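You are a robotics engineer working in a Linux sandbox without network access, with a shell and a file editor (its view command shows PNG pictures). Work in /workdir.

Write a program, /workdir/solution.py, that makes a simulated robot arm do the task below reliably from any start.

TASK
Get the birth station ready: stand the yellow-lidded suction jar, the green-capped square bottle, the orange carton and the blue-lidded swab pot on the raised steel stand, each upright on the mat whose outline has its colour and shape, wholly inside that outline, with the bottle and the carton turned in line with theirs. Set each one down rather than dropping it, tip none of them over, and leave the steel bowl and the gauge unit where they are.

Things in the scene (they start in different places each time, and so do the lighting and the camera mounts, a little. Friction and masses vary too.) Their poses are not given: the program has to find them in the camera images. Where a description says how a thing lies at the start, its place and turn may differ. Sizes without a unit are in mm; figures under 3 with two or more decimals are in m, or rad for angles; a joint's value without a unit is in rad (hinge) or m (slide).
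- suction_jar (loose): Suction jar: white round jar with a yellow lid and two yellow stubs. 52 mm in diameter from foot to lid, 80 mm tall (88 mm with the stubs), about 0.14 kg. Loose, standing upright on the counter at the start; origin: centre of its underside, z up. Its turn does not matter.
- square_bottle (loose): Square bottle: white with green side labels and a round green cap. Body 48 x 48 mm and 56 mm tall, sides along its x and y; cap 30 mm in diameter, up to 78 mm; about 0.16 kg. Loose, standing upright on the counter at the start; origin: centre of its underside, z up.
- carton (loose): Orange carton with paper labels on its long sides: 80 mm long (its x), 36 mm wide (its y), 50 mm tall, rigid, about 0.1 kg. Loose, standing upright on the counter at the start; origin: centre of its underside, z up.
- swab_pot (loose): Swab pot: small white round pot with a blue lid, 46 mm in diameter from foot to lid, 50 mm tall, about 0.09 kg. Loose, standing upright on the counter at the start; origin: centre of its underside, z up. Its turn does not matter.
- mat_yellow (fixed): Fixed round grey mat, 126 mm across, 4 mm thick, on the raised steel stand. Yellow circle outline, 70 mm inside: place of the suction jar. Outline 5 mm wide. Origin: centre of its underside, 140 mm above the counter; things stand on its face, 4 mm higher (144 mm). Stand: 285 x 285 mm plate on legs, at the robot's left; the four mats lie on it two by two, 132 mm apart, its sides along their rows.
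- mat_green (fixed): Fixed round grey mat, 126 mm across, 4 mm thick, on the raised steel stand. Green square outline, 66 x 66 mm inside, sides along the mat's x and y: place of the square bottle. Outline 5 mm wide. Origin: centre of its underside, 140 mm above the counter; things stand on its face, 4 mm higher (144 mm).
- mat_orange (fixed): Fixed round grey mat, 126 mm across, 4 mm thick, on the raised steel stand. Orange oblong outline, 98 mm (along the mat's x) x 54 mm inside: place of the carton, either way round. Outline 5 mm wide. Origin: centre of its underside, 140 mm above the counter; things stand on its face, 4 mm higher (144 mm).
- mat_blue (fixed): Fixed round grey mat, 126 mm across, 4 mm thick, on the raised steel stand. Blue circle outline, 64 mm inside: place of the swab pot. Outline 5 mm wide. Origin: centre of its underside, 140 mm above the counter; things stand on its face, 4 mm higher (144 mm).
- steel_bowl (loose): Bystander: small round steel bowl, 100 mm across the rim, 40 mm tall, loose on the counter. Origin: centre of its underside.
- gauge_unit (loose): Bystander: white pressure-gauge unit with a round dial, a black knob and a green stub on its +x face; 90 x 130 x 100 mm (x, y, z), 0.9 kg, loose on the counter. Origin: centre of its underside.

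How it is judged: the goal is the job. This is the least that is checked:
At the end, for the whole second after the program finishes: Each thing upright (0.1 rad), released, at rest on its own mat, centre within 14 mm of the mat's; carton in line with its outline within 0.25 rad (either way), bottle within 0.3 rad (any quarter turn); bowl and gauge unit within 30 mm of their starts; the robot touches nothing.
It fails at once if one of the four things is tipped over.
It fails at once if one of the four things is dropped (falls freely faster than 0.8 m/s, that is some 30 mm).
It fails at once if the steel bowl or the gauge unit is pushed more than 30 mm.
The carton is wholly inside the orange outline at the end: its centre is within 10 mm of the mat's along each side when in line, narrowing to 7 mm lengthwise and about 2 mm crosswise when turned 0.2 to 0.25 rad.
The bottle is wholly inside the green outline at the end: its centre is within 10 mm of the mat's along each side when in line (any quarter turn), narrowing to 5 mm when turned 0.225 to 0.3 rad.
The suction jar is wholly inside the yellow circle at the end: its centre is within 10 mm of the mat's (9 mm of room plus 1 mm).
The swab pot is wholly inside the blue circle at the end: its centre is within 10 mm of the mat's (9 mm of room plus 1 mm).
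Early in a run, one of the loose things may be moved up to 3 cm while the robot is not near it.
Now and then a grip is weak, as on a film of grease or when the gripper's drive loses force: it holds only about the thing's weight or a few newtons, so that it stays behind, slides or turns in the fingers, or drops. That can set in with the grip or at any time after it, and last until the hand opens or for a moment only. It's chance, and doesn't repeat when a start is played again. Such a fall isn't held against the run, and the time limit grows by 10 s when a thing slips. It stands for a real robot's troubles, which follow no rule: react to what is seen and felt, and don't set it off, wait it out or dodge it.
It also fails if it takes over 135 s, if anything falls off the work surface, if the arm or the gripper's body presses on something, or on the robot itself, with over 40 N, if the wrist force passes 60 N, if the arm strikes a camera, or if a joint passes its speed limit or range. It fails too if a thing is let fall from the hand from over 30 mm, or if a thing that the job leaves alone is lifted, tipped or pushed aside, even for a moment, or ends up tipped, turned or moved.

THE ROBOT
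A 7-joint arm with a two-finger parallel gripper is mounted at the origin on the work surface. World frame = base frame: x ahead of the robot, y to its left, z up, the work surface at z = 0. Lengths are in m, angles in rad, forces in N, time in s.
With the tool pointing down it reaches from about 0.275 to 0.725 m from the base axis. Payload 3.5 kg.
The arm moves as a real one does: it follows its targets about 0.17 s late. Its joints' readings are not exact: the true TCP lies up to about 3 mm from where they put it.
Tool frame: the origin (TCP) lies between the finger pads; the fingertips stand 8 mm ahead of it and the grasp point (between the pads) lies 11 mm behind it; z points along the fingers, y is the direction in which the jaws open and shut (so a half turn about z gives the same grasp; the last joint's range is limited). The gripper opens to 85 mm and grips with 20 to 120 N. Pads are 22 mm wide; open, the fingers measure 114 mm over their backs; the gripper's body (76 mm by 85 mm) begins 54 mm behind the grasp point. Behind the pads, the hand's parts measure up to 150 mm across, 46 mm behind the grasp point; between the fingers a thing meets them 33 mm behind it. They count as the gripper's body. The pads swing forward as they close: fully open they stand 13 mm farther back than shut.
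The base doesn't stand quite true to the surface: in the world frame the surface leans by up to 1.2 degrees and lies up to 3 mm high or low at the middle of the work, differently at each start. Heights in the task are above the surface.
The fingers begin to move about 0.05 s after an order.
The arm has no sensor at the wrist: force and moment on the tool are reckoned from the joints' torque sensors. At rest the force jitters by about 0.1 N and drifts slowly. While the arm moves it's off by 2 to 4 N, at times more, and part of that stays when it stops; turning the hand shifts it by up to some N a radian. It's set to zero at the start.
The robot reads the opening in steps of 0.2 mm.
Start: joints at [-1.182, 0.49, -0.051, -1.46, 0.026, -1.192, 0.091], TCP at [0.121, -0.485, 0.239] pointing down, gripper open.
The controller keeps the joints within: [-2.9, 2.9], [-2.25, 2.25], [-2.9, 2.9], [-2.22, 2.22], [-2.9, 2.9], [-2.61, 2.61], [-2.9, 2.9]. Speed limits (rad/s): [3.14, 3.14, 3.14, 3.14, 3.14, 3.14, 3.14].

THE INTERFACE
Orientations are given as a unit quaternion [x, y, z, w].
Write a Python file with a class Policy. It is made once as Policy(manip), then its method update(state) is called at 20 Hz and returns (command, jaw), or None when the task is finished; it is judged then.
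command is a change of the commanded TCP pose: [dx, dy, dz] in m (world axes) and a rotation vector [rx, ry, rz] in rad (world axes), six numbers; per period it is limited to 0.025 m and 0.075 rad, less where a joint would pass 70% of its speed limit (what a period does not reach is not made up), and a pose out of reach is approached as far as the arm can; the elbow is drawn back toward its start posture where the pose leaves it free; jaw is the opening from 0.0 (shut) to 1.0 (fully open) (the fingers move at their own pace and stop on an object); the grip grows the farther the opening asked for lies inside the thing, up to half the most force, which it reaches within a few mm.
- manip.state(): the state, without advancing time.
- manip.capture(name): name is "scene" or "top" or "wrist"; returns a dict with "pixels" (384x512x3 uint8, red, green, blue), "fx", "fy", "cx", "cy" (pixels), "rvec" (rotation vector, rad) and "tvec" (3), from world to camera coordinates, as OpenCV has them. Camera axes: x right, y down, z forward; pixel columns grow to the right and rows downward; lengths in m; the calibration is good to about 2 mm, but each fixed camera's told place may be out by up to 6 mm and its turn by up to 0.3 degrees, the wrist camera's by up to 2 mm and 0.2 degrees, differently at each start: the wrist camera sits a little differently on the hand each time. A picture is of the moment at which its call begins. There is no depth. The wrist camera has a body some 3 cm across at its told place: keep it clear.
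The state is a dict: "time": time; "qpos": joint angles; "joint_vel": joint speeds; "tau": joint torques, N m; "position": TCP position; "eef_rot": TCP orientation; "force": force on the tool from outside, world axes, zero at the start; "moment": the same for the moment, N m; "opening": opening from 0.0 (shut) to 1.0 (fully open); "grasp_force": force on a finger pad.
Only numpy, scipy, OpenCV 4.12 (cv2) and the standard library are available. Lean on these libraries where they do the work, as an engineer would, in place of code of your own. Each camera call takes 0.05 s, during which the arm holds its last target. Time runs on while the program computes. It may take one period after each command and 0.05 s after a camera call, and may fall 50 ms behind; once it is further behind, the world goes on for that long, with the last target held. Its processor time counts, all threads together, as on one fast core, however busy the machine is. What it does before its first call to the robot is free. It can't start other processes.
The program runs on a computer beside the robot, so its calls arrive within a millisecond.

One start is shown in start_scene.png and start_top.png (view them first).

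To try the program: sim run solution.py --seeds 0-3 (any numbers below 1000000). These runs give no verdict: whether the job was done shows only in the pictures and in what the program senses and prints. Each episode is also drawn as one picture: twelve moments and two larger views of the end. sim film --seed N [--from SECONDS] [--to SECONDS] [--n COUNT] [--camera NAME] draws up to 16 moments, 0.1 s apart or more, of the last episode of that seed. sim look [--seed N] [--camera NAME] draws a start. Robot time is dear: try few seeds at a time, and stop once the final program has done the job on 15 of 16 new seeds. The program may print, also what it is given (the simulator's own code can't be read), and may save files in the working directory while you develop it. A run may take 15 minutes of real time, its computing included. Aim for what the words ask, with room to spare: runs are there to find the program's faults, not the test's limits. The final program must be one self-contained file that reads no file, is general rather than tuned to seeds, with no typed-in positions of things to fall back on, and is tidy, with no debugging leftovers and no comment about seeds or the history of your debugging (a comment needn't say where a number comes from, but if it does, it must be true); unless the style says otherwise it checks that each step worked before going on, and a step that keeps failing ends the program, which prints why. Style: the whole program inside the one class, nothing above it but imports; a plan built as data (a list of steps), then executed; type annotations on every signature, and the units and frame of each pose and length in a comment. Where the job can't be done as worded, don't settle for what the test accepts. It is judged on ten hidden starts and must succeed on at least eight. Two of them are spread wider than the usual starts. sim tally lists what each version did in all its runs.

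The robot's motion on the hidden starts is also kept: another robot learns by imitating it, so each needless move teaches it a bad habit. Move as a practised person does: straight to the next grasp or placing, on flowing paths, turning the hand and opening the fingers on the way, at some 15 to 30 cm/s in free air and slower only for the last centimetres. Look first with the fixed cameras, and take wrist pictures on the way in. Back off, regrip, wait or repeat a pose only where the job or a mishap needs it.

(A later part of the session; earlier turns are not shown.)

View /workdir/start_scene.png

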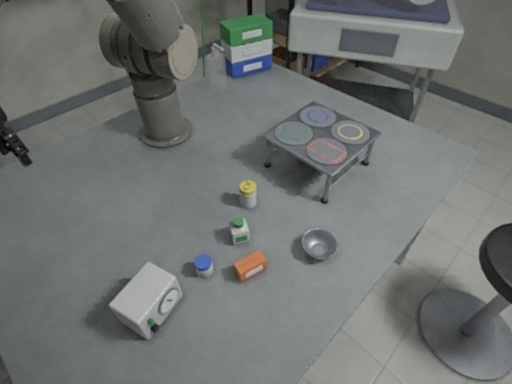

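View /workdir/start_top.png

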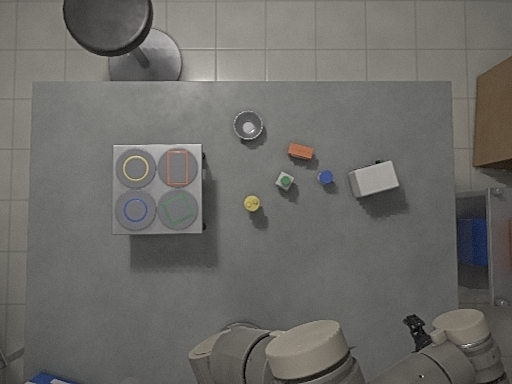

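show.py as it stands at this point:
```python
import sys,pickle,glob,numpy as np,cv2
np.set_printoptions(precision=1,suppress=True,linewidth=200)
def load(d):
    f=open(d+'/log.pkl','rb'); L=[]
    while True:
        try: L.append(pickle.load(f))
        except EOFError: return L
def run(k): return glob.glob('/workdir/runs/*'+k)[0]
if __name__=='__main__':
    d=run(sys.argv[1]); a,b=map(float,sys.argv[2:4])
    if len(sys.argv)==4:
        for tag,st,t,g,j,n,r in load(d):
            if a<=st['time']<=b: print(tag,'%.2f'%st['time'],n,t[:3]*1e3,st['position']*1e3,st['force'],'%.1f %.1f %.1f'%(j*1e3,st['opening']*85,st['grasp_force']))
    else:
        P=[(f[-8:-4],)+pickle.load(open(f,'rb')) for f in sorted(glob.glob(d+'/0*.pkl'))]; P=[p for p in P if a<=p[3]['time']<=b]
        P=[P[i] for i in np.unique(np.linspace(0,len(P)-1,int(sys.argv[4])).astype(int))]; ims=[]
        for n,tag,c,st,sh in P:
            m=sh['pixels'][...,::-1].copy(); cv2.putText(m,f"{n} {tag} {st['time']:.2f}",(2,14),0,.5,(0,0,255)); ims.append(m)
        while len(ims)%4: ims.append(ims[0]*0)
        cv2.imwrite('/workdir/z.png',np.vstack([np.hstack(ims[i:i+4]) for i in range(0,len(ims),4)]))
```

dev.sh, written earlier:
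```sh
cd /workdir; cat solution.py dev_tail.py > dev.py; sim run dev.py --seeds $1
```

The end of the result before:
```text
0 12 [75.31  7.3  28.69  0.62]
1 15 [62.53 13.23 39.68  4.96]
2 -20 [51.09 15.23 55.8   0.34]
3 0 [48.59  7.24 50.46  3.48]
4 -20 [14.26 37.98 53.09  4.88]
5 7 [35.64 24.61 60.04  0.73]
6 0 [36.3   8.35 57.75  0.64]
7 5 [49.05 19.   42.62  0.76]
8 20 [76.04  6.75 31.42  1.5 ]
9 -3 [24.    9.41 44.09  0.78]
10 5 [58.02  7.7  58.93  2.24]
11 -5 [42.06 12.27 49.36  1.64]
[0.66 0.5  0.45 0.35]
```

```bash
cd /workdir; bash dev.sh 6-9
```

```text
seed 6: ran (30.33 s, 0.53 s of it while the program computed)
  peaks (forces smoothed over 0.04 s; joint_speed as a share of its limit): {'wrist_N': 14.13, 'joint_speed': 0.44}
  printed:
    /workdir/runs/1799218041589017195
       3.93 jar_grip hand [ 0.553 -0.381  0.054 -1.047 -0.    -0.   ] cost 0.2 held [ 0. -0. 50.] n 5 0 ('off', array([-1.6,  2.8,  3.9]))
       7.58 jar_carry hand [ 0.617  0.092  0.201 -0.785 -0.    -0.   ] cost 0.2 held [-1.6  0.8 52.5] n 5 5 dz -4.1
    7.8 s, suction jar: on its mat with 7.5 mm to spare
       7.83 jar_inspect hand [ 0.617  0.092  0.201 -0.785 -0.    -0.   ] cost 0.2 held [-1.6  0.8 52.5] n 1 5 ('err', array([ 1. , -1.2, -4. ]), 15.0)
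       10.98 pot_grip hand [ 0.586 -0.269  0.022 -0.524  0.    -0.   ] cost 0.3 held [ 0. -0. 17.] n 6 0 ('off', array([-1.8,  1.5,  6.2]))
       14.38 pot_carry hand [ 0.485  0.097  0.171 -0.524 -0.    -0.   ] cost 0.3 held [-2.   0.4 21.8] n 6 5 dz -4.9
    14.6 s, swab pot: on its mat with 7.6 mm to spare
       14.63 pot_inspect hand [ 0.485  0.097  0.171 -0.524 -0.    -0.   ] cost 0.3 held [-2.   0.4 21.8] n 1 5 ('err', array([ 1.3, -0.6, -3.5]), 0.0)
       17.88 carton_grip hand [ 0.586 -0.131  0.019  1.162 -0.    -0.   ] cost 0.9 held [ 0. -0. 17.] n 8 0 ('off', array([-1.5,  0.5,  3.2]))
       21.18 carton_carry hand [ 0.487  0.229  0.167  0.352  0.    -0.   ] cost 0.9 held [ 1.8  0.6 14.3] n 8 7 dz -0.1
    21.4 s, carton: on its mat with 8.5 mm to spare
       21.43 carton_inspect hand [ 0.487  0.229  0.167  0.352  0.    -0.   ] cost 0.9 held [ 1.8  0.6 14.3] n 1 7 ('err', array([ 0.3, -0.3, -1.3]), 0.3)
       24.63 bottle_grip hand [ 0.574 -0.021  0.049 -1.369  0.2   -0.   ] cost 1.5 held [10.  -0.  38.4] n 7 0 ('off', array([-1.2,  1.1,  4.9]))
       27.98 bottle_carry hand [ 0.621  0.227  0.193 -1.115  0.2   -0.   ] cost 1.5 held [ 9.3  0.4 43.1] n 7 5 dz -1.9
    28.2 s, square bottle: on its mat with 5.8 mm to spare
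       28.23 bottle_inspect hand [ 0.621  0.227  0.193 -1.115  0.2   -0.   ] cost 1.5 held [ 9.3  0.4 43.1] n 1 5 ('err', array([ 0.5,  3.2, -4.8]), 0.0)
    All four things stand on their mats.
seed 7: ran (15.53 s, 0.43 s of it while the program computed)
  peaks (forces smoothed over 0.04 s; joint_speed as a share of its limit): {'wrist_N': 15.76, 'joint_speed': 0.32}
  printed:
    /workdir/runs/1799218041582243856
       3.33 bottle_grip hand [ 0.508 -0.333  0.035 -0.755 -0.    -0.   ] cost 0.3 held [-0. -0. 37.] n 4 0 ('off', array([-2.3,  1.6, -2.1]))
    8.0 s, square bottle: it slides in the fingers, so it was put down
       9.03 bottle_grip hand [ 0.51  -0.336  0.032 -0.755 -0.    -0.   ] cost 0.1 held [-0. -0. 37.] n 1 0 ('off', array([-2.3,  1.6, -2.1]))
    11.0 s, square bottle: it slides in the fingers, so it was put down
       13.18 bottle_grip hand [ 0.512 -0.25   0.034 -0.712 -0.    -0.   ] cost 0.1 held [-0. -0. 37.] n 5 0 ('off', array([-1.5,  1.4, -1.3]))
    13.8 s, square bottle: it slipped out of the fingers
    14.2 s, square bottle: it cannot be found
    Stopped: the square bottle failed 4 times
seed 8: ran (6.48 s, 0.33 s of it while the program computed)
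  peaks (forces smoothed over 0.04 s; joint_speed as a share of its limit): {'wrist_N': 9.65, 'joint_speed': 0.22}
  printed:
    /workdir/runs/1799218041631984043
       3.08 pot_grip hand [ 0.37  -0.233  0.021 -0.785 -0.    -0.   ] cost 0.4 held [ 0. -0. 17.] n 6 0 ('off', array([6.3, 5.2, 3.2]))
    3.8 s, swab pot: it slipped out of the fingers
    4.2 s, swab pot: it cannot be found
    4.7 s, swab pot: it cannot be found
    5.1 s, swab pot: it cannot be found
    Stopped: the swab pot failed 4 times
seed 9: stopped at 30.42 s: the force at the wrist passed 60 N (30.42 s, 0.73 s of it while the program computed)
  peaks (forces smoothed over 0.04 s; joint_speed as a share of its limit): {'wrist_N': 62.04, 'joint_speed': 0.49}
  printed:
    /workdir/runs/1799218041615496884
       4.09 pot_grip hand [ 0.56  -0.247  0.021 -0.785 -0.    -0.   ] cost 0.4 held [ 0. -0. 17.] n 5 0 ('off', array([-8.4, -5.1,  6.1]))
       7.79 pot_carry hand [ 0.444  0.212  0.166 -0.524  0.    -0.   ] cost 0.4 held [-1.5  1.3 22.2] n 5 5 dz -3.9
    8.0 s, swab pot: on its mat with 8.3 mm to spare
       8.04 pot_inspect hand [ 0.444  0.212  0.166 -0.524  0.    -0.   ] cost 0.4 held [-1.5  1.3 22.2] n 1 5 ('err', array([ 0.6,  0.3, -3.3]), 15.0)
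       10.89 jar_grip hand [ 0.517 -0.081  0.054 -0.262  0.    -0.   ] cost 0.1 held [ 0. -0. 50.] n 5 0 ('off', array([-8.4, -5.9,  4. ]))
       14.49 jar_carry hand [ 0.565  0.354  0.196 -0.262  0.    -0.   ] cost 0.1 held [-1.7  1.1 53.9] n 5 6 dz -3.8
    14.7 s, suction jar: on its mat with 8.5 mm to spare
       14.74 jar_inspect hand [ 0.565  0.354  0.196 -0.262  0.    -0.   ] cost 0.1 held [-1.7  1.1 53.9] n 1 6 ('err', array([ 0.1,  0.5, -4.6]), 0.0)
       18.09 bottle_grip hand [ 0.635 -0.083  0.04  -0.674 -0.    -0.   ] cost 0.2 held [-0. -0. 37.] n 5 0 ('off', array([-8.4, -5.4,  3.8]))
       21.34 bottle_carry hand [ 0.578  0.221  0.184 -0.537 -0.    -0.   ] cost 0.2 held [-4.3  0.9 44.1] n 5 6 dz -6.2
    21.6 s, square bottle: on its mat with 8.5 mm to spare
       21.59 bottle_inspect hand [ 0.578  0.221  0.184 -0.537 -0.    -0.   ] cost 0.2 held [-4.3  0.9 44.1] n 1 6 ('err', array([ 0.3, -0.5, -6.1]), 0.0)
       25.78 carton_grip hand [ 0.574 -0.39   0.035 -1.797 -0.6   -0.   ] cost 5.3 held [-7.3 -0.  26.2] n 6 0 ('off', array([-8.3, -4.8,  3.8]))
seed 6 drawn, picture: /workdir/pics/film_21_6.png
seed 7 drawn, picture: /workdir/pics/film_21_7.png
seed 8 drawn, picture: /workdir/pics/film_21_8.png
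seed 9 drawn, picture: /workdir/pics/film_21_9.png
4 run
```

```bash
cd /workdir; python3 show.py 496884 28.8 31 | cut -c1-150;  python3 show.py 984043 2.9 4.2;  python3 show.py 243856 3.2 8 | awk 'NR%3==0';  python3 show.py 243856 12.9 14.2; python3 show.py 243856 3 14.3 16; cp z.png za.png;  python3 show.py 984043 2.5 4.3 4; cp z.png zb.png; python3 show.py 496884 25 31 8; python3 -c "
import cv2,numpy as np
cv2.imwrite('z.png',np.vstack([cv2.imread('zb.png'),cv2.imread('z.png')]))"
```

View /workdir/za.png

View /workdir/z.png

```text
carton_carry 28.83 115 [393.2 251.6 284. ] [420.1 173.4 290.4] [-2.   1.2 -2.1] 24.0 35.0 62.0
carton_carry 28.93 115 [389.2 263.7 283.4] [410.3 202.6 289.5] [-3.   3.6 -2. ] 24.0 35.0 62.0
carton_carry 28.98 115 [385.7 274.6 282.6] [406.2 213.7 289.3] [-1.   0.9 -1.4] 24.0 35.0 62.0
carton_carry 29.03 116 [380.  292.6 281.2] [401.3 226.4 288. ] [-2.6  0.3 -1.5] 24.0 35.0 62.0
carton_carry 29.13 116 [377.7 299.9 280.2] [391.8 255.2 285.1] [-2.2  3.8 -2.1] 24.0 35.0 62.0
carton_carry 29.18 116 [375.7 305.9 279. ] [388.7 265.7 284.2] [-2.   2.9 -0.7] 24.0 35.0 62.0
carton_carry 29.23 117 [373.1 313.7 274.6] [385.5 275.9 283.1] [-2.6  1.  -0.3] 24.0 35.0 62.0
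carton_carry 29.33 117 [374.6 314.4 268.9] [379.6 294.4 280.6] [-3.5  2.2 -1.5] 24.0 35.0 62.0
carton_carry 29.38 117 [377.3 315.7 261.5] [377.7 300.3 279.4] [-2.1  0.9 -0.8] 24.0 35.0 62.0
carton_carry 29.43 118 [386.6 320.5 242. ] [375.8 306.1 277.2] [-4.   1.6 -1.9] 24.0 35.0 62.0
carton_carry 29.53 118 [392.5 323.5 231.1] [375.9 315.6 270.2] [-3.2  1.2 -1.2] 24.0 35.0 62.0
carton_carry 29.58 118 [397.9 326.4 221.3] [377.4 317.6 265.6] [-3.9 -0.7  2.3] 24.0 35.0 62.0
carton_carry 29.63 119 [407.4 331.3 204.9] [380.5 321.5 258.6] [-3.7  2.   1.7] 24.0 35.0 62.0
carton_carry 29.73 119 [411.2 333.3 198.4] [389.  325.9 238.6] [-3.9  3.  -0.4] 24.0 35.0 62.0
carton_carry 29.78 119 [414.5 335.  192.9] [392.7 326.9 229.9] [-3.5  2.8 -0.2] 24.0 35.0 62.0
carton_carry 29.83 120 [416.5 337.9 190. ] [396.7 328.9 220.2] [-4.8  2.  -0.8] 24.0 35.0 62.0
carton_carry 29.93 120 [417.3 338.8 188.7] [405.  332.4 202.8] [-3.3  1.6  0.4] 24.0 35.0 62.0
carton_carry 29.98 120 [417.7 339.2 188.1] [407.2 333.  195.9] [-3.9  4.4 -2.2] 24.0 35.0 62.0
carton_carry 30.03 121 [417.1 338.7 190.1] [409.  330.9 189.4] [-2.1  3.3 -0.3] 24.0 35.0 62.0
carton_carry 30.13 121 [416.9 338.6 190.5] [407.5 331.5 177.6] [-7.6 -3.2 13. ] 24.0 35.0 63.9
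carton_carry 30.18 121 [406.  330.9 198.5] [407.7 334.9 177.6] [-6.7  0.1 23.8] 24.0 35.0 64.3
carton_carry 30.23 121 [406.  330.9 198.5] [408.5 335.5 175.9] [-9.3  3.6 22. ] 24.0 35.0 64.4
carton_carry 30.28 121 [406.  330.9 198.5] [409.7 336.1 175.6] [-1.1 -1.5 22.5] 24.0 35.0 64.2
carton_carry 30.33 121 [406.  330.9 198.5] [409.  338.4 175.3] [-6.3 -8.  39.5] 24.0 35.0 66.7
carton_carry 30.38 121 [406.  330.9 198.5] [409.5 339.2 175.4] [-16.2  -3.9  56.8] 24.0 35.0 68.9
pot_grip 2.93 12 [ 369.6 -233.4   21.5] [ 367.6 -233.2   22.3] [ 3.1 -0.4  0. ] 34.0 59.1 0.0
pot_grip 2.98 12 [ 369.6 -233.4   21.5] [ 367.8 -233.2   22.2] [ 3.6 -0.2  0.1] 34.0 51.7 0.0
pot_grip 3.03 12 [ 369.6 -233.4   21.5] [ 368.2 -233.4   22.3] [ 1.8  7.1 38.8] 34.0 44.9 56.5
pot_carry 3.08 12 [ 369.6 -233.4   22.5] [ 369.2 -233.8   22.5] [ 4.  -0.1  3.5] 34.0 44.7 61.2
pot_carry 3.13 13 [ 369.6 -233.4   30.7] [ 369.3 -233.9   22.5] [3.3 1.8 7.3] 34.0 44.7 61.9
pot_carry 3.23 13 [ 369.6 -233.5   37.7] [ 369.5 -234.    22.4] [3.2 0.  1.5] 34.0 44.7 61.5
pot_carry 3.28 13 [ 369.6 -233.5   38.7] [ 368.8 -233.5   22.7] [ 3.7 -1.1 -1.4] 34.0 45.4 14.2
pot_carry 3.33 14 [ 369.6 -233.5   46.7] [ 367.3 -232.5   24.5] [ 3.3  1.  -3.1] 34.0 45.6 6.0
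pot_carry 3.43 14 [ 369.6 -233.5   52.8] [ 368.6 -233.5   33.5] [ 1.7  0.1 -0.7] 34.0 45.6 4.4
pot_carry 3.48 14 [ 369.6 -233.5   57.7] [ 369.1 -233.9   36.9] [ 3.  -0.2 -1.5] 34.0 45.6 3.9
pot_carry 3.53 15 [ 370.  -233.8   70.5] [ 368.7 -233.5   40.9] [ 2.9  0.6 -3. ] 34.0 45.6 3.3
pot_carry 3.63 15 [ 370.2 -234.    74.3] [ 369.  -233.6   50.9] [ 2.6  1.6 -1.5] 34.0 45.4 4.8
pot_carry 3.68 15 [ 370.4 -234.1   76.3] [ 368.9 -233.5   55.4] [ 4.4  1.1 -2.8] 34.0 45.1 5.1
pot_carry 3.73 16 [ 370.2 -235.3   83.1] [ 368.3 -233.1   60.9] [ 3.2  0.6 -1.2] 34.0 41.1 0.0
pot_carry 3.83 16 [ 370.2 -235.3   83.1] [ 370.3 -234.2   71.6] [ 3.6 -0.4 -0.9] 72.0 34.0 0.0
pot_carry 3.88 16 [ 370.2 -235.3   83.1] [ 369.5 -234.1   75. ] [ 1.8  1.4 -1. ] 72.0 34.0 0.0
pot_carry 3.93 16 [ 370.2 -235.3   83.1] [ 368.6 -234.5   78.2] [ 4.1  1.1 -0.5] 72.0 39.9 0.0
pot_carry 3.98 16 [ 370.2 -235.3   83.1] [ 369.2 -235.5   81. ] [ 3.2 -0.7 -1.1] 72.0 47.1 0.0
pot_carry 4.03 16 [ 370.2 -235.3   83.1] [ 371.2 -236.5   83.4] [ 3.3 -0.8 -0.7] 72.0 54.6 0.0
pot_carry 4.08 16 [ 370.2 -235.3   83.1] [ 371.3 -236.6   84.2] [ 2.  -0.  -1.4] 72.0 61.8 0.0
pot_carry 4.13 16 [ 370.2 -235.3   83.1] [ 370.2 -236.1   84.1] [ 2.5  0.5 -1.9] 72.0 68.8 0.0
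pot_carry 4.18 16 [ 370.2 -235.3   83.1] [ 369.4 -235.5   83.7] [ 2.3  0.4 -1.7] 72.0 71.9 0.0
bottle_carry 3.33 12 [ 507.7 -333.4   35.9] [ 506.8 -334.    36.4] [-0.   0.3 -0.2] 36.0 46.8 63.0
bottle_carry 3.53 13 [ 507.7 -333.4   57.3] [ 506.6 -333.6   36. ] [-0.  -0.1 -1.1] 36.0 46.8 63.1
bottle_carry 3.73 14 [ 507.6 -317.8   77.6] [ 506.8 -333.4   53.2] [-1.1 -0.6 -3.4] 36.0 46.8 63.1
bottle_carry 3.93 15 [ 507.6 -269.8   99.8] [ 508.9 -321.5   76.2] [ 0.6 -2.9 -0.9] 36.0 46.8 63.1
bottle_carry 4.13 16 [ 507.5 -217.8  121.1] [ 508.9 -276.1   97.7] [-0.7 -1.2 -2.9] 36.0 46.8 63.2
bottle_carry 4.33 17 [ 507.4 -165.5  141.4] [ 509.6 -225.1  119.5] [ 0.1  0.7 -3.5] 36.0 46.8 63.2
bottle_carry 4.53 18 [ 507.3 -112.9  161.3] [ 509.2 -172.9  140.2] [-0.6  1.1 -1.1] 36.0 46.8 63.2
bottle_carry 4.73 19 [507.2 -60.3 180.8] [ 508.7 -120.7  160.3] [-0.7 -1.1 -1.2] 36.0 46.8 63.2
bottle_carry 4.93 21 [508.4 -34.3 197.3] [509.2 -69.8 179.6] [-0.4 -2.1 -1.1] 36.0 46.8 63.2
bottle_carry 5.13 22 [507.8 -43.2 201. ] [506.2 -36.2 193.5] [-3.1  1.4 -2. ] 36.0 46.8 63.1
bottle_carry 5.33 23 [507.2 -82.9 189.3] [507.1 -37.8 201.6] [-2.   2.5 -2.2] 36.0 46.8 63.1
bottle_carry 5.53 24 [ 506.5 -136.6  173.4] [509.  -66.2 195.6] [-1.2  5.8  0.4] 36.0 46.8 63.1
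bottle_carry 5.73 25 [ 505.8 -190.2  157.5] [ 507.7 -115.   180.7] [-0.1  5.   1.4] 36.0 46.8 63.1
bottle_carry 5.93 26 [ 505.1 -243.7  140.9] [ 505.4 -168.   164.1] [-2.7  2.5 -0.7] 36.0 46.8 63.1
bottle_carry 6.13 27 [ 504.5 -293.   123.4] [ 504.3 -221.2  147.5] [ 0.1  4.3 -0.2] 36.0 46.8 63.1
bottle_carry 6.33 28 [ 504.1 -323.6  108.7] [ 502.8 -274.2  129.8] [ 0.5  3.  -0.2] 36.0 46.8 63.1
bottle_carry 6.53 29 [ 504.9 -331.    86.9] [ 500.8 -313.5  113.6] [ 0.2  2.  -0.3] 36.0 46.8 63.1
bottle_carry 6.73 30 [ 507.5 -333.3   56.1] [ 504.  -329.9   97.3] [-2.2  0.4 -0. ] 36.0 46.8 63.1
bottle_carry 6.93 31 [ 508.4 -334.2   44.4] [ 503.5 -329.7   66.2] [-2.9  0.2 -0.5] 36.0 46.8 63.1
bottle_carry 7.13 32 [ 508.2 -334.    44.5] [ 507.9 -333.1   46.8] [-0.5  1.4 -0.6] 36.0 46.8 63.1
bottle_carry 7.33 32 [ 508.2 -333.9   43.7] [ 507.1 -333.5   43.8] [-0.6  2.1 -0.7] 36.0 46.8 63.1
bottle_carry 7.48 32 [ 508.2 -333.9   41.3] [ 507.9 -333.9   44.7] [-1.2  2.3 -0.1] 36.0 46.8 63.1
bottle_carry 7.63 32 [ 508.2 -333.9   38.9] [ 507.5 -333.8   42.6] [0.  1.3 0.2] 36.0 46.8 63.1
bottle_carry 7.78 32 [ 508.2 -333.9   36.5] [ 507.3 -333.5   40. ] [-0.4  1.8 -0.1] 36.0 46.8 63.1
bottle_carry 7.93 32 [ 508.2 -333.9   34.1] [ 507.9 -333.7   37.6] [-1.5  1.4 -0.7] 36.0 46.8 63.1
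bottle_grip 12.93 48 [ 512.1 -250.3   33.8] [ 512.4 -250.3   35.8] [-1.1  1.7  1.2] 36.0 74.0 0.0
bottle_grip 12.98 48 [ 512.1 -250.3   33.8] [ 512.6 -250.4   35.4] [-1.5  1.8  1.2] 36.0 68.2 0.0
bottle_grip 13.03 48 [ 512.1 -250.3   33.8] [ 512.6 -250.5   35.1] [-1.6  1.9  1.4] 36.0 61.2 0.0
bottle_grip 13.08 48 [ 512.1 -250.3   33.8] [ 512.6 -250.5   34.8] [-1.4  1.9  1.5] 36.0 53.8 0.0
bottle_grip 13.13 48 [ 512.1 -250.3   33.8] [ 512.5 -250.6   34.8] [-5.9  6.9 39.1] 36.0 47.0 54.5
bottle_carry 13.18 48 [ 512.1 -250.3   34.8] [ 513.1 -250.9   35.1] [0.4 0.8 1. ] 36.0 46.8 62.8
bottle_carry 13.23 49 [ 512.1 -250.4   42.8] [ 513.3 -250.9   34.9] [1.  0.7 9. ] 36.0 46.8 64.2
bottle_carry 13.33 49 [ 512.1 -250.4   49.9] [ 513.1 -250.9   34.8] [-0.2  0.8  7. ] 36.0 46.8 63.7
bottle_carry 13.38 49 [ 512.1 -250.4   50.9] [ 512.7 -250.7   34.8] [ 0.5 -0.   0.2] 36.0 47.3 30.9
bottle_carry 13.43 50 [ 512.1 -250.4   58.9] [ 510.1 -249.6   35.4] [-0.8  0.7 -1.9] 36.0 47.7 7.9
bottle_carry 13.53 50 [ 512.1 -250.4   64.6] [ 510.  -249.7   44. ] [-1.5  0.3 -0. ] 36.0 47.7 4.9
bottle_carry 13.58 50 [ 512.1 -250.4   69.1] [ 510.9 -250.1   47.6] [-0.7 -0.5 -1.2] 36.0 47.7 4.3
bottle_carry 13.63 51 [ 512.4 -250.8   79.8] [ 510.8 -250.    51.6] [-1.9  1.3 -0.3] 36.0 47.7 3.6
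bottle_carry 13.73 51 [ 512.5 -250.9   82.8] [ 511.7 -250.4   61.9] [-2.1  0.9 -0.7] 36.0 44.3 0.0
bottle_carry 13.78 51 [ 512.5 -250.9   82.8] [ 512.9 -251.    66. ] [-1.2  1.4 -0.6] 74.0 37.1 0.0
bottle_carry 13.83 51 [ 512.5 -250.9   82.8] [ 513.5 -251.8   70.8] [-1.1  0.8 -0.8] 74.0 36.1 0.0
bottle_carry 13.88 51 [ 512.5 -250.9   82.8] [ 513.9 -251.7   76.5] [-2.   0.9  0. ] 74.0 41.8 0.0
bottle_carry 13.93 51 [ 512.5 -250.9   82.8] [ 513.1 -251.3   80.2] [-1.6  0.8 -1.3] 74.0 49.2 0.0
bottle_carry 13.98 51 [ 512.5 -250.9   82.8] [ 512.1 -251.1   81.8] [-0.5  1.5 -1.1] 74.0 56.5 0.0
bottle_carry 14.03 51 [ 512.5 -250.9   82.8] [ 512.2 -251.    82.4] [ 0.2  1.4 -1.4] 74.0 63.7 0.0
bottle_carry 14.08 51 [ 512.5 -250.9   82.8] [ 512.5 -250.7   82.2] [ 0.4  1.2 -2. ] 74.0 70.7 0.0
bottle_carry 14.13 51 [ 512.5 -250.9   82.8] [ 512.5 -250.5   81.9] [-0.4  0.5 -2. ] 74.0 74.0 0.0
bottle_carry 14.18 52 [ 512.5 -250.9   82.8] [ 512.4 -250.6   82. ] [-0.9 -0.  -1.3] 74.0 74.0 0.0
```

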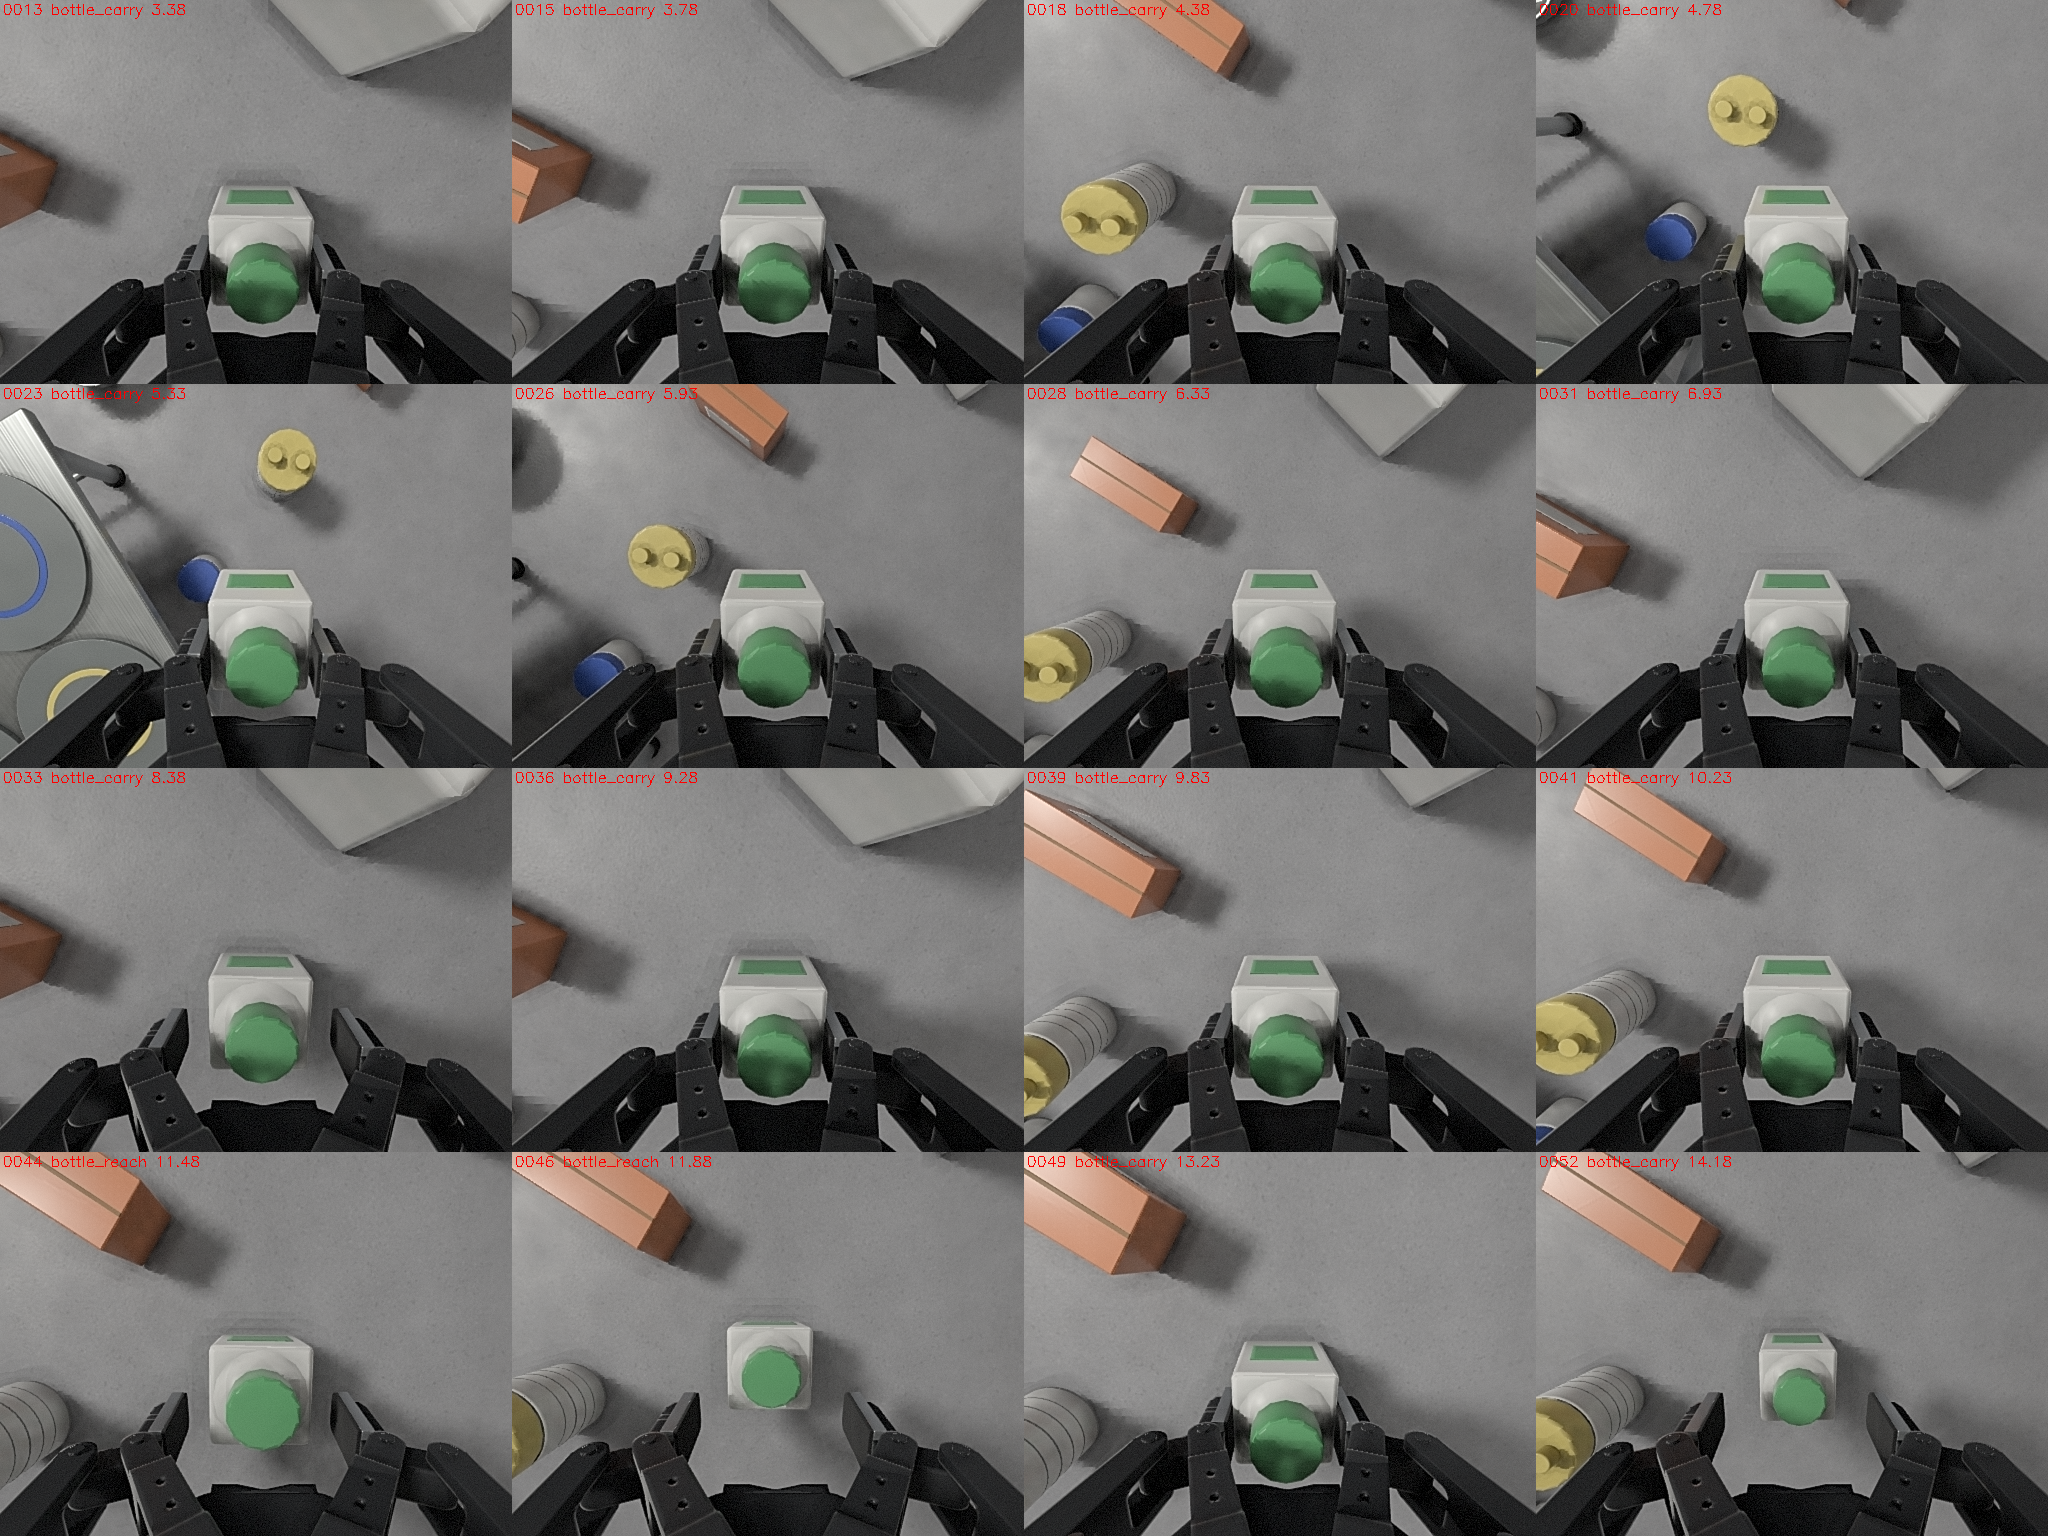

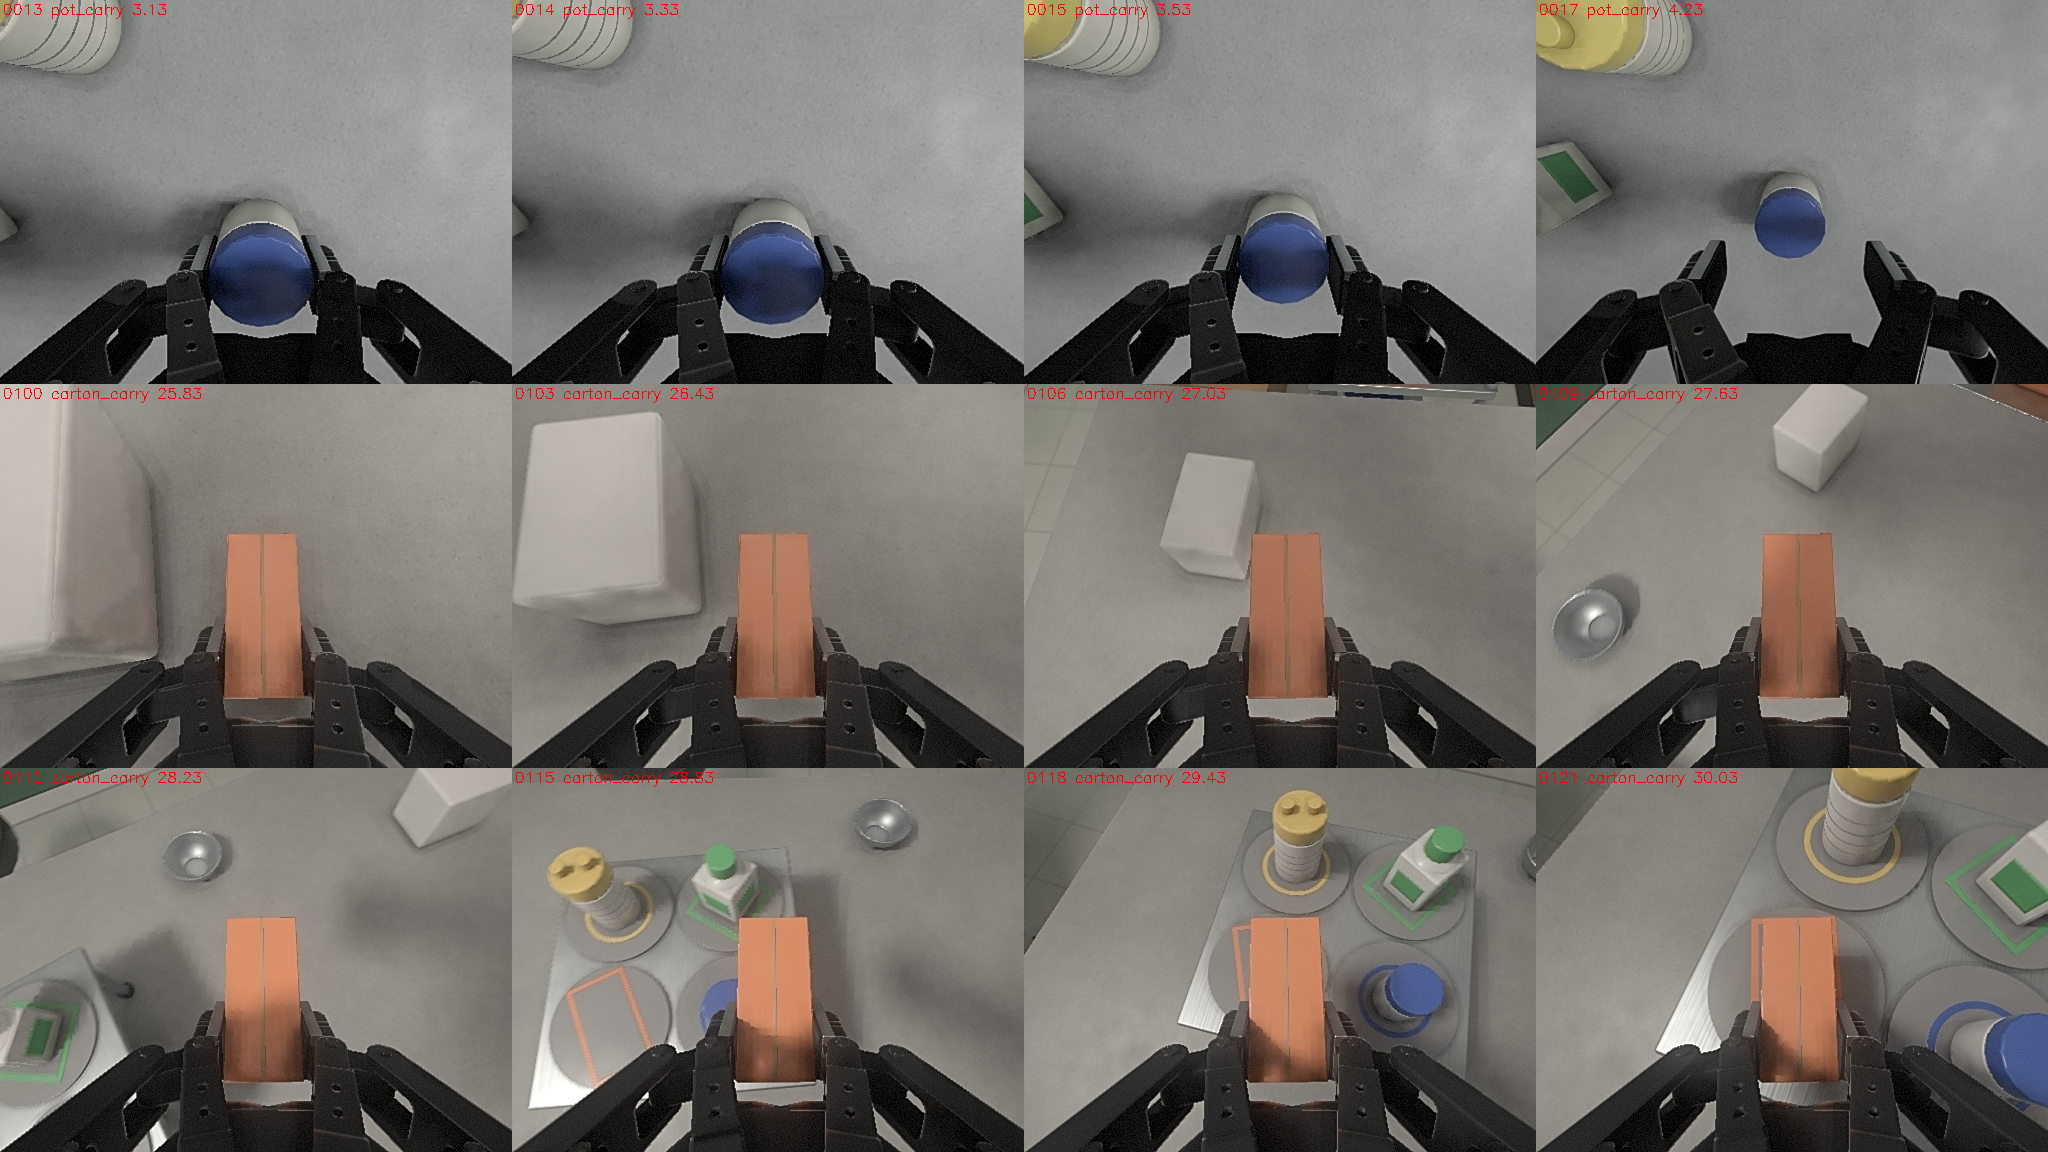

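```bash
cd /workdir; cat > lag.py <<'E'
from show import *
def an(k,a=0,b=0):
    L=[l for l in load(run(k)) if l[-1] is not None]
    T=np.array([l[1]['time'] for l in L]); P=np.array([l[1]['position'] for l in L]); Q=np.array([l[1]['qpos'] for l in L]); Tg=np.array([l[2][:3] for l in L])
    C=np.cumsum([l[-1][0][:3] for l in L],0); C+=Tg[0]-C[0]
    Ts=np.r_[T[1:]-.05,T[-1]]
    lags=0.11-0.095*np.log(np.linspace(.05,.95,10))
    pred=np.array([C[(np.searchsorted(Ts,t-lags)-1).clip(0)].mean(0) for t in T])
    e=(P-pred)*1e3; c=(C-Tg)*1e3
    print(k,'model err p50,p95,max',np.percentile(np.linalg.norm(e,axis=1),[50,95,100]),'cmd-target max',np.abs(c).max(0),'qmin',Q.min(0),'qmax',Q.max(0))
    for i in np.flatnonzero((T>a)&(T<b))[::2]: print('%.2f'%T[i],e[i],c[i],np.array2string(Q[i],precision=2),np.abs(L[i][1]['joint_vel']).max().round(2))
    return T,Ts,P,C
an('496884',27.5,30.4); an('519429'); an('017195',3.7,7.6); an('243856')
E
python3 lag.py
```

```text
496884 model err p50,p95,max [ 5.2  8.1 16.6] cmd-target max [9.5 9.2 8.6] qmin [-1.2  0.1 -0.6 -2.2 -0.8 -1.6  0.1] qmax [ 1.4  1.3  0.3 -0.8  0.   0.   1.9]
27.53 [0.2 2.6 7.3] [ 0.3  1.  -4.5] [ 0.43  0.53 -0.44 -1.74 -0.5  -0.7   1.5 ] 0.64
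27.63 [-1.6  3.3  7.5] [ 1.9 -3.9 -4.8] [ 0.49  0.49 -0.46 -1.8  -0.52 -0.67  1.49] 0.84
27.78 [-1.   0.9  7.4] [ 0.3  1.  -4.5] [ 0.61  0.43 -0.49 -1.89 -0.56 -0.62  1.48] 0.66
27.93 [-0.4  1.5  7.4] [ 0.3  1.  -4.5] [ 0.72  0.36 -0.51 -1.97 -0.6  -0.58  1.48] 0.65
28.03 [-1.7  3.   7.3] [ 1.9 -3.7 -4.6] [ 0.79  0.33 -0.52 -2.02 -0.63 -0.57  1.48] 0.81
28.18 [-1.   0.2  7.2] [ 0.3  1.  -4.5] [ 0.9   0.27 -0.53 -2.08 -0.67 -0.54  1.47] 0.61
28.33 [-0.6 -0.2  7.3] [ 0.3  1.  -4.5] [ 1.    0.22 -0.53 -2.13 -0.71 -0.53  1.47] 0.55
28.43 [-1.6  0.8  7.3] [ 1.4 -2.2 -4.5] [ 1.06  0.19 -0.53 -2.15 -0.73 -0.52  1.46] 0.65
28.58 [-0.6 -1.5  7.3] [ 0.3  1.  -4.5] [ 1.14  0.16 -0.52 -2.18 -0.75 -0.51  1.44] 0.51
28.73 [-0.1 -1.2  7.4] [ 0.3  1.  -4.5] [ 1.22  0.15 -0.51 -2.19 -0.77 -0.5   1.43] 0.41
28.83 [-1.   1.   7.2] [ 1.4 -2.4 -4.3] [ 1.26  0.14 -0.5  -2.19 -0.77 -0.49  1.42] 0.48
28.98 [ 0.  -1.1  8. ] [ 0.3  1.  -4.5] [ 1.32  0.15 -0.48 -2.19 -0.77 -0.47  1.4 ] 0.27
29.13 [-0.7 -0.5  5.9] [ 0.3  1.  -4.5] [ 1.36  0.16 -0.44 -2.19 -0.77 -0.45  1.38] 0.21
29.23 [-0.8  1.   5. ] [ 0.3  1.  -4.5] [ 1.37  0.18 -0.42 -2.18 -0.77 -0.44  1.36] 0.16
29.38 [-0.2 -0.9  4.1] [ 0.3  1.  -4.5] [ 1.39  0.2  -0.41 -2.17 -0.77 -0.42  1.35] 0.2
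29.53 [-0.   2.3  4.8] [ 0.3  1.  -4.5] [ 1.4   0.24 -0.43 -2.17 -0.78 -0.35  1.34] 0.52
29.63 [0.5 4.5 5. ] [ 0.3  0.7 -4.5] [ 1.4   0.28 -0.46 -2.18 -0.8  -0.26  1.33] 1.21
29.78 [-1.3  1.8  5. ] [ 0.3  0.7 -4.5] [ 1.39  0.41 -0.54 -2.18 -0.81 -0.1   1.31] 1.02
29.93 [-3.5 -0.1  3.7] [-1.5 -1.7 -1.8] [ 1.38  0.53 -0.59 -2.17 -0.77  0.03  1.27] 0.59
30.03 [-4.  -4.  -2.2] [-0.3 -0.4 -3.3] [ 1.33  0.55 -0.54 -2.16 -0.76  0.03  1.25] 1.05
30.18 [-8.3 -2.4 -9.1] [ 9.5  6.3 -7.3] [ 1.15  0.47 -0.33 -2.16 -0.77 -0.07  1.21] 1.35
30.28 [ -7.   -1.9 -11.6] [4.9 2.7 1.2] [ 1.03  0.42 -0.2  -2.16 -0.75 -0.14  1.18] 0.78
30.38 [ -5.9   2.  -15.4] [2.7 1.  8.6] [ 1.05  0.43 -0.23 -2.16 -0.76 -0.11  1.2 ] 1.14
519429 model err p50,p95,max [5.2 7.5 8.3] cmd-target max [2.6 6.2 6.6] qmin [-1.2  0.4 -0.3 -1.7 -0.2 -1.5 -1.6] qmax [ 0.7  1.   0.3 -0.9  0.2 -0.7  1.1]
017195 model err p50,p95,max [4.7 6.7 8.1] cmd-target max [ 4.  10.9  7.6] qmin [-1.2  0.5 -0.1 -1.6 -0.2 -1.6 -1.2] qmax [ 0.5  1.   0.4 -0.7  0.3 -0.9  1.8]
3.73 [-0.3 -3.1  2.2] [ 0.   1.2 -1. ] [-0.61  1.01  0.2  -1.02 -0.19 -1.13  0.63] 0.02
3.83 [-0.3 -3.   2.1] [ 0.1  1.4 -1.1] [-0.61  1.01  0.2  -1.02 -0.19 -1.13  0.63] 0.08
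3.93 [ 0.1 -3.2  2.6] [ 0.   1.5 -1.2] [-0.61  1.01  0.2  -1.02 -0.19 -1.13  0.63] 0.03
4.08 [ 0.  -3.4  2.5] [ 0.   1.7 -1.3] [-0.61  1.01  0.2  -1.02 -0.19 -1.13  0.63] 0.01
4.18 [-2.  -1.9  0.2] [ 0.   1.7 -1.3] [-0.61  1.01  0.2  -1.02 -0.18 -1.14  0.63] 0.2
4.33 [-1.1 -3.5  3.1] [ 0.   1.7 -1.3] [-0.61  0.99  0.2  -1.   -0.18 -1.17  0.62] 0.27
4.48 [ 1.1 -3.6  4.8] [ 0.   1.7 -1.3] [-0.61  0.96  0.2  -0.98 -0.18 -1.21  0.62] 0.18
4.58 [ 0.2 -3.7  4.7] [-0.4 -1.6 -2.6] [-0.6   0.94  0.2  -0.99 -0.18 -1.22  0.63] 0.27
4.73 [3.  1.6 4.2] [ 0.   1.7 -1.3] [-0.55  0.89  0.19 -1.03 -0.16 -1.23  0.65] 0.32
4.88 [2.  1.1 4.3] [ 0.   1.7 -1.3] [-0.49  0.84  0.18 -1.09 -0.14 -1.22  0.68] 0.42
4.98 [1.6 2.4 4.8] [-0.4 -1.7 -2.2] [-0.46  0.81  0.17 -1.12 -0.13 -1.22  0.7 ] 0.42
5.13 [2.5 2.5 4.7] [ 0.   1.7 -1.3] [-0.39  0.77  0.16 -1.16 -0.12 -1.22  0.73] 0.36
5.28 [2.6 1.2 4.6] [ 0.   1.7 -1.3] [-0.32  0.74  0.15 -1.19 -0.11 -1.22  0.77] 0.44
5.38 [1.7 1.7 5. ] [-0.4 -1.7 -2.1] [-0.28  0.72  0.15 -1.2  -0.11 -1.22  0.79] 0.43
5.53 [2.  1.4 5.1] [ 0.   1.7 -1.3] [-0.21  0.7   0.15 -1.21 -0.11 -1.24  0.83] 0.35
5.68 [0.5 0.8 4.2] [ 0.   1.7 -1.3] [-0.15  0.68  0.16 -1.21 -0.11 -1.26  0.88] 0.43
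5.78 [-0.8  1.7  3.8] [-0.3 -0.4 -2. ] [-0.11  0.67  0.17 -1.21 -0.11 -1.27  0.91] 0.42
5.93 [-0.4  2.   3.9] [ 0.   1.7 -1.3] [-0.05  0.67  0.18 -1.19 -0.11 -1.3   0.96] 0.33
6.08 [-0.3  0.8  5.2] [ 0.   1.7 -1.3] [ 0.01  0.67  0.2  -1.15 -0.13 -1.34  1.  ] 0.36
6.18 [-0.2  1.1  6.1] [ 0.   1.7 -1.3] [ 0.04  0.67  0.21 -1.12 -0.13 -1.36  1.04] 0.32
6.33 [-0.4  0.4  4.7] [ 0.   1.7 -1.3] [ 0.08  0.68  0.23 -1.08 -0.14 -1.39  1.07] 0.23
6.48 [-0.3 -2.2  2.6] [ 0.   1.7 -1.3] [ 0.11  0.7   0.23 -1.06 -0.15 -1.4   1.1 ] 0.13
6.58 [ 0.5 -2.   1.9] [ 0.   1.7 -1.3] [ 0.12  0.7   0.23 -1.06 -0.15 -1.39  1.11] 0.23
6.73 [-0.2 -4.3  0.6] [ 0.   1.7 -1.3] [ 0.13  0.72  0.22 -1.08 -0.15 -1.36  1.11] 0.18
6.83 [-0.3 -4.5  1.1] [ 0.   1.7 -1.3] [ 0.13  0.72  0.22 -1.09 -0.15 -1.34  1.11] 0.13
6.93 [-0.1 -3.9  2.2] [ 0.   1.7 -1.3] [ 0.13  0.73  0.21 -1.09 -0.15 -1.33  1.11] 0.07
7.03 [ 0.3 -3.5  2.7] [ 0.   1.9 -1.4] [ 0.13  0.73  0.21 -1.1  -0.15 -1.33  1.11] 0.05
7.13 [ 0.3 -3.3  2.6] [-0.   2.  -1.5] [ 0.14  0.73  0.21 -1.1  -0.14 -1.32  1.11] 0.04
7.23 [ 0.2 -3.2  2.3] [-0.   2.1 -1.6] [ 0.14  0.73  0.2  -1.1  -0.14 -1.32  1.11] 0.04
7.33 [ 0.1 -3.1  2.1] [-0.   2.2 -1.6] [ 0.14  0.74  0.2  -1.1  -0.14 -1.32  1.11] 0.04
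7.43 [ 0.1 -3.1  2.1] [-0.   2.3 -1.7] [ 0.14  0.74  0.2  -1.1  -0.14 -1.31  1.11] 0.04
7.53 [ 0.1 -3.1  2. ] [-0.   2.3 -1.7] [ 0.14  0.74  0.19 -1.1  -0.14 -1.31  1.11] 0.04
243856 model err p50,p95,max [2.1 4.7 6.3] cmd-target max [5.5 6.5 3. ] qmin [-1.2  0.5 -0.1 -1.7 -0.1 -1.2  0.1] qmax [ 0.1  0.9  0.2 -1.3  0.  -0.5  0.7]
```

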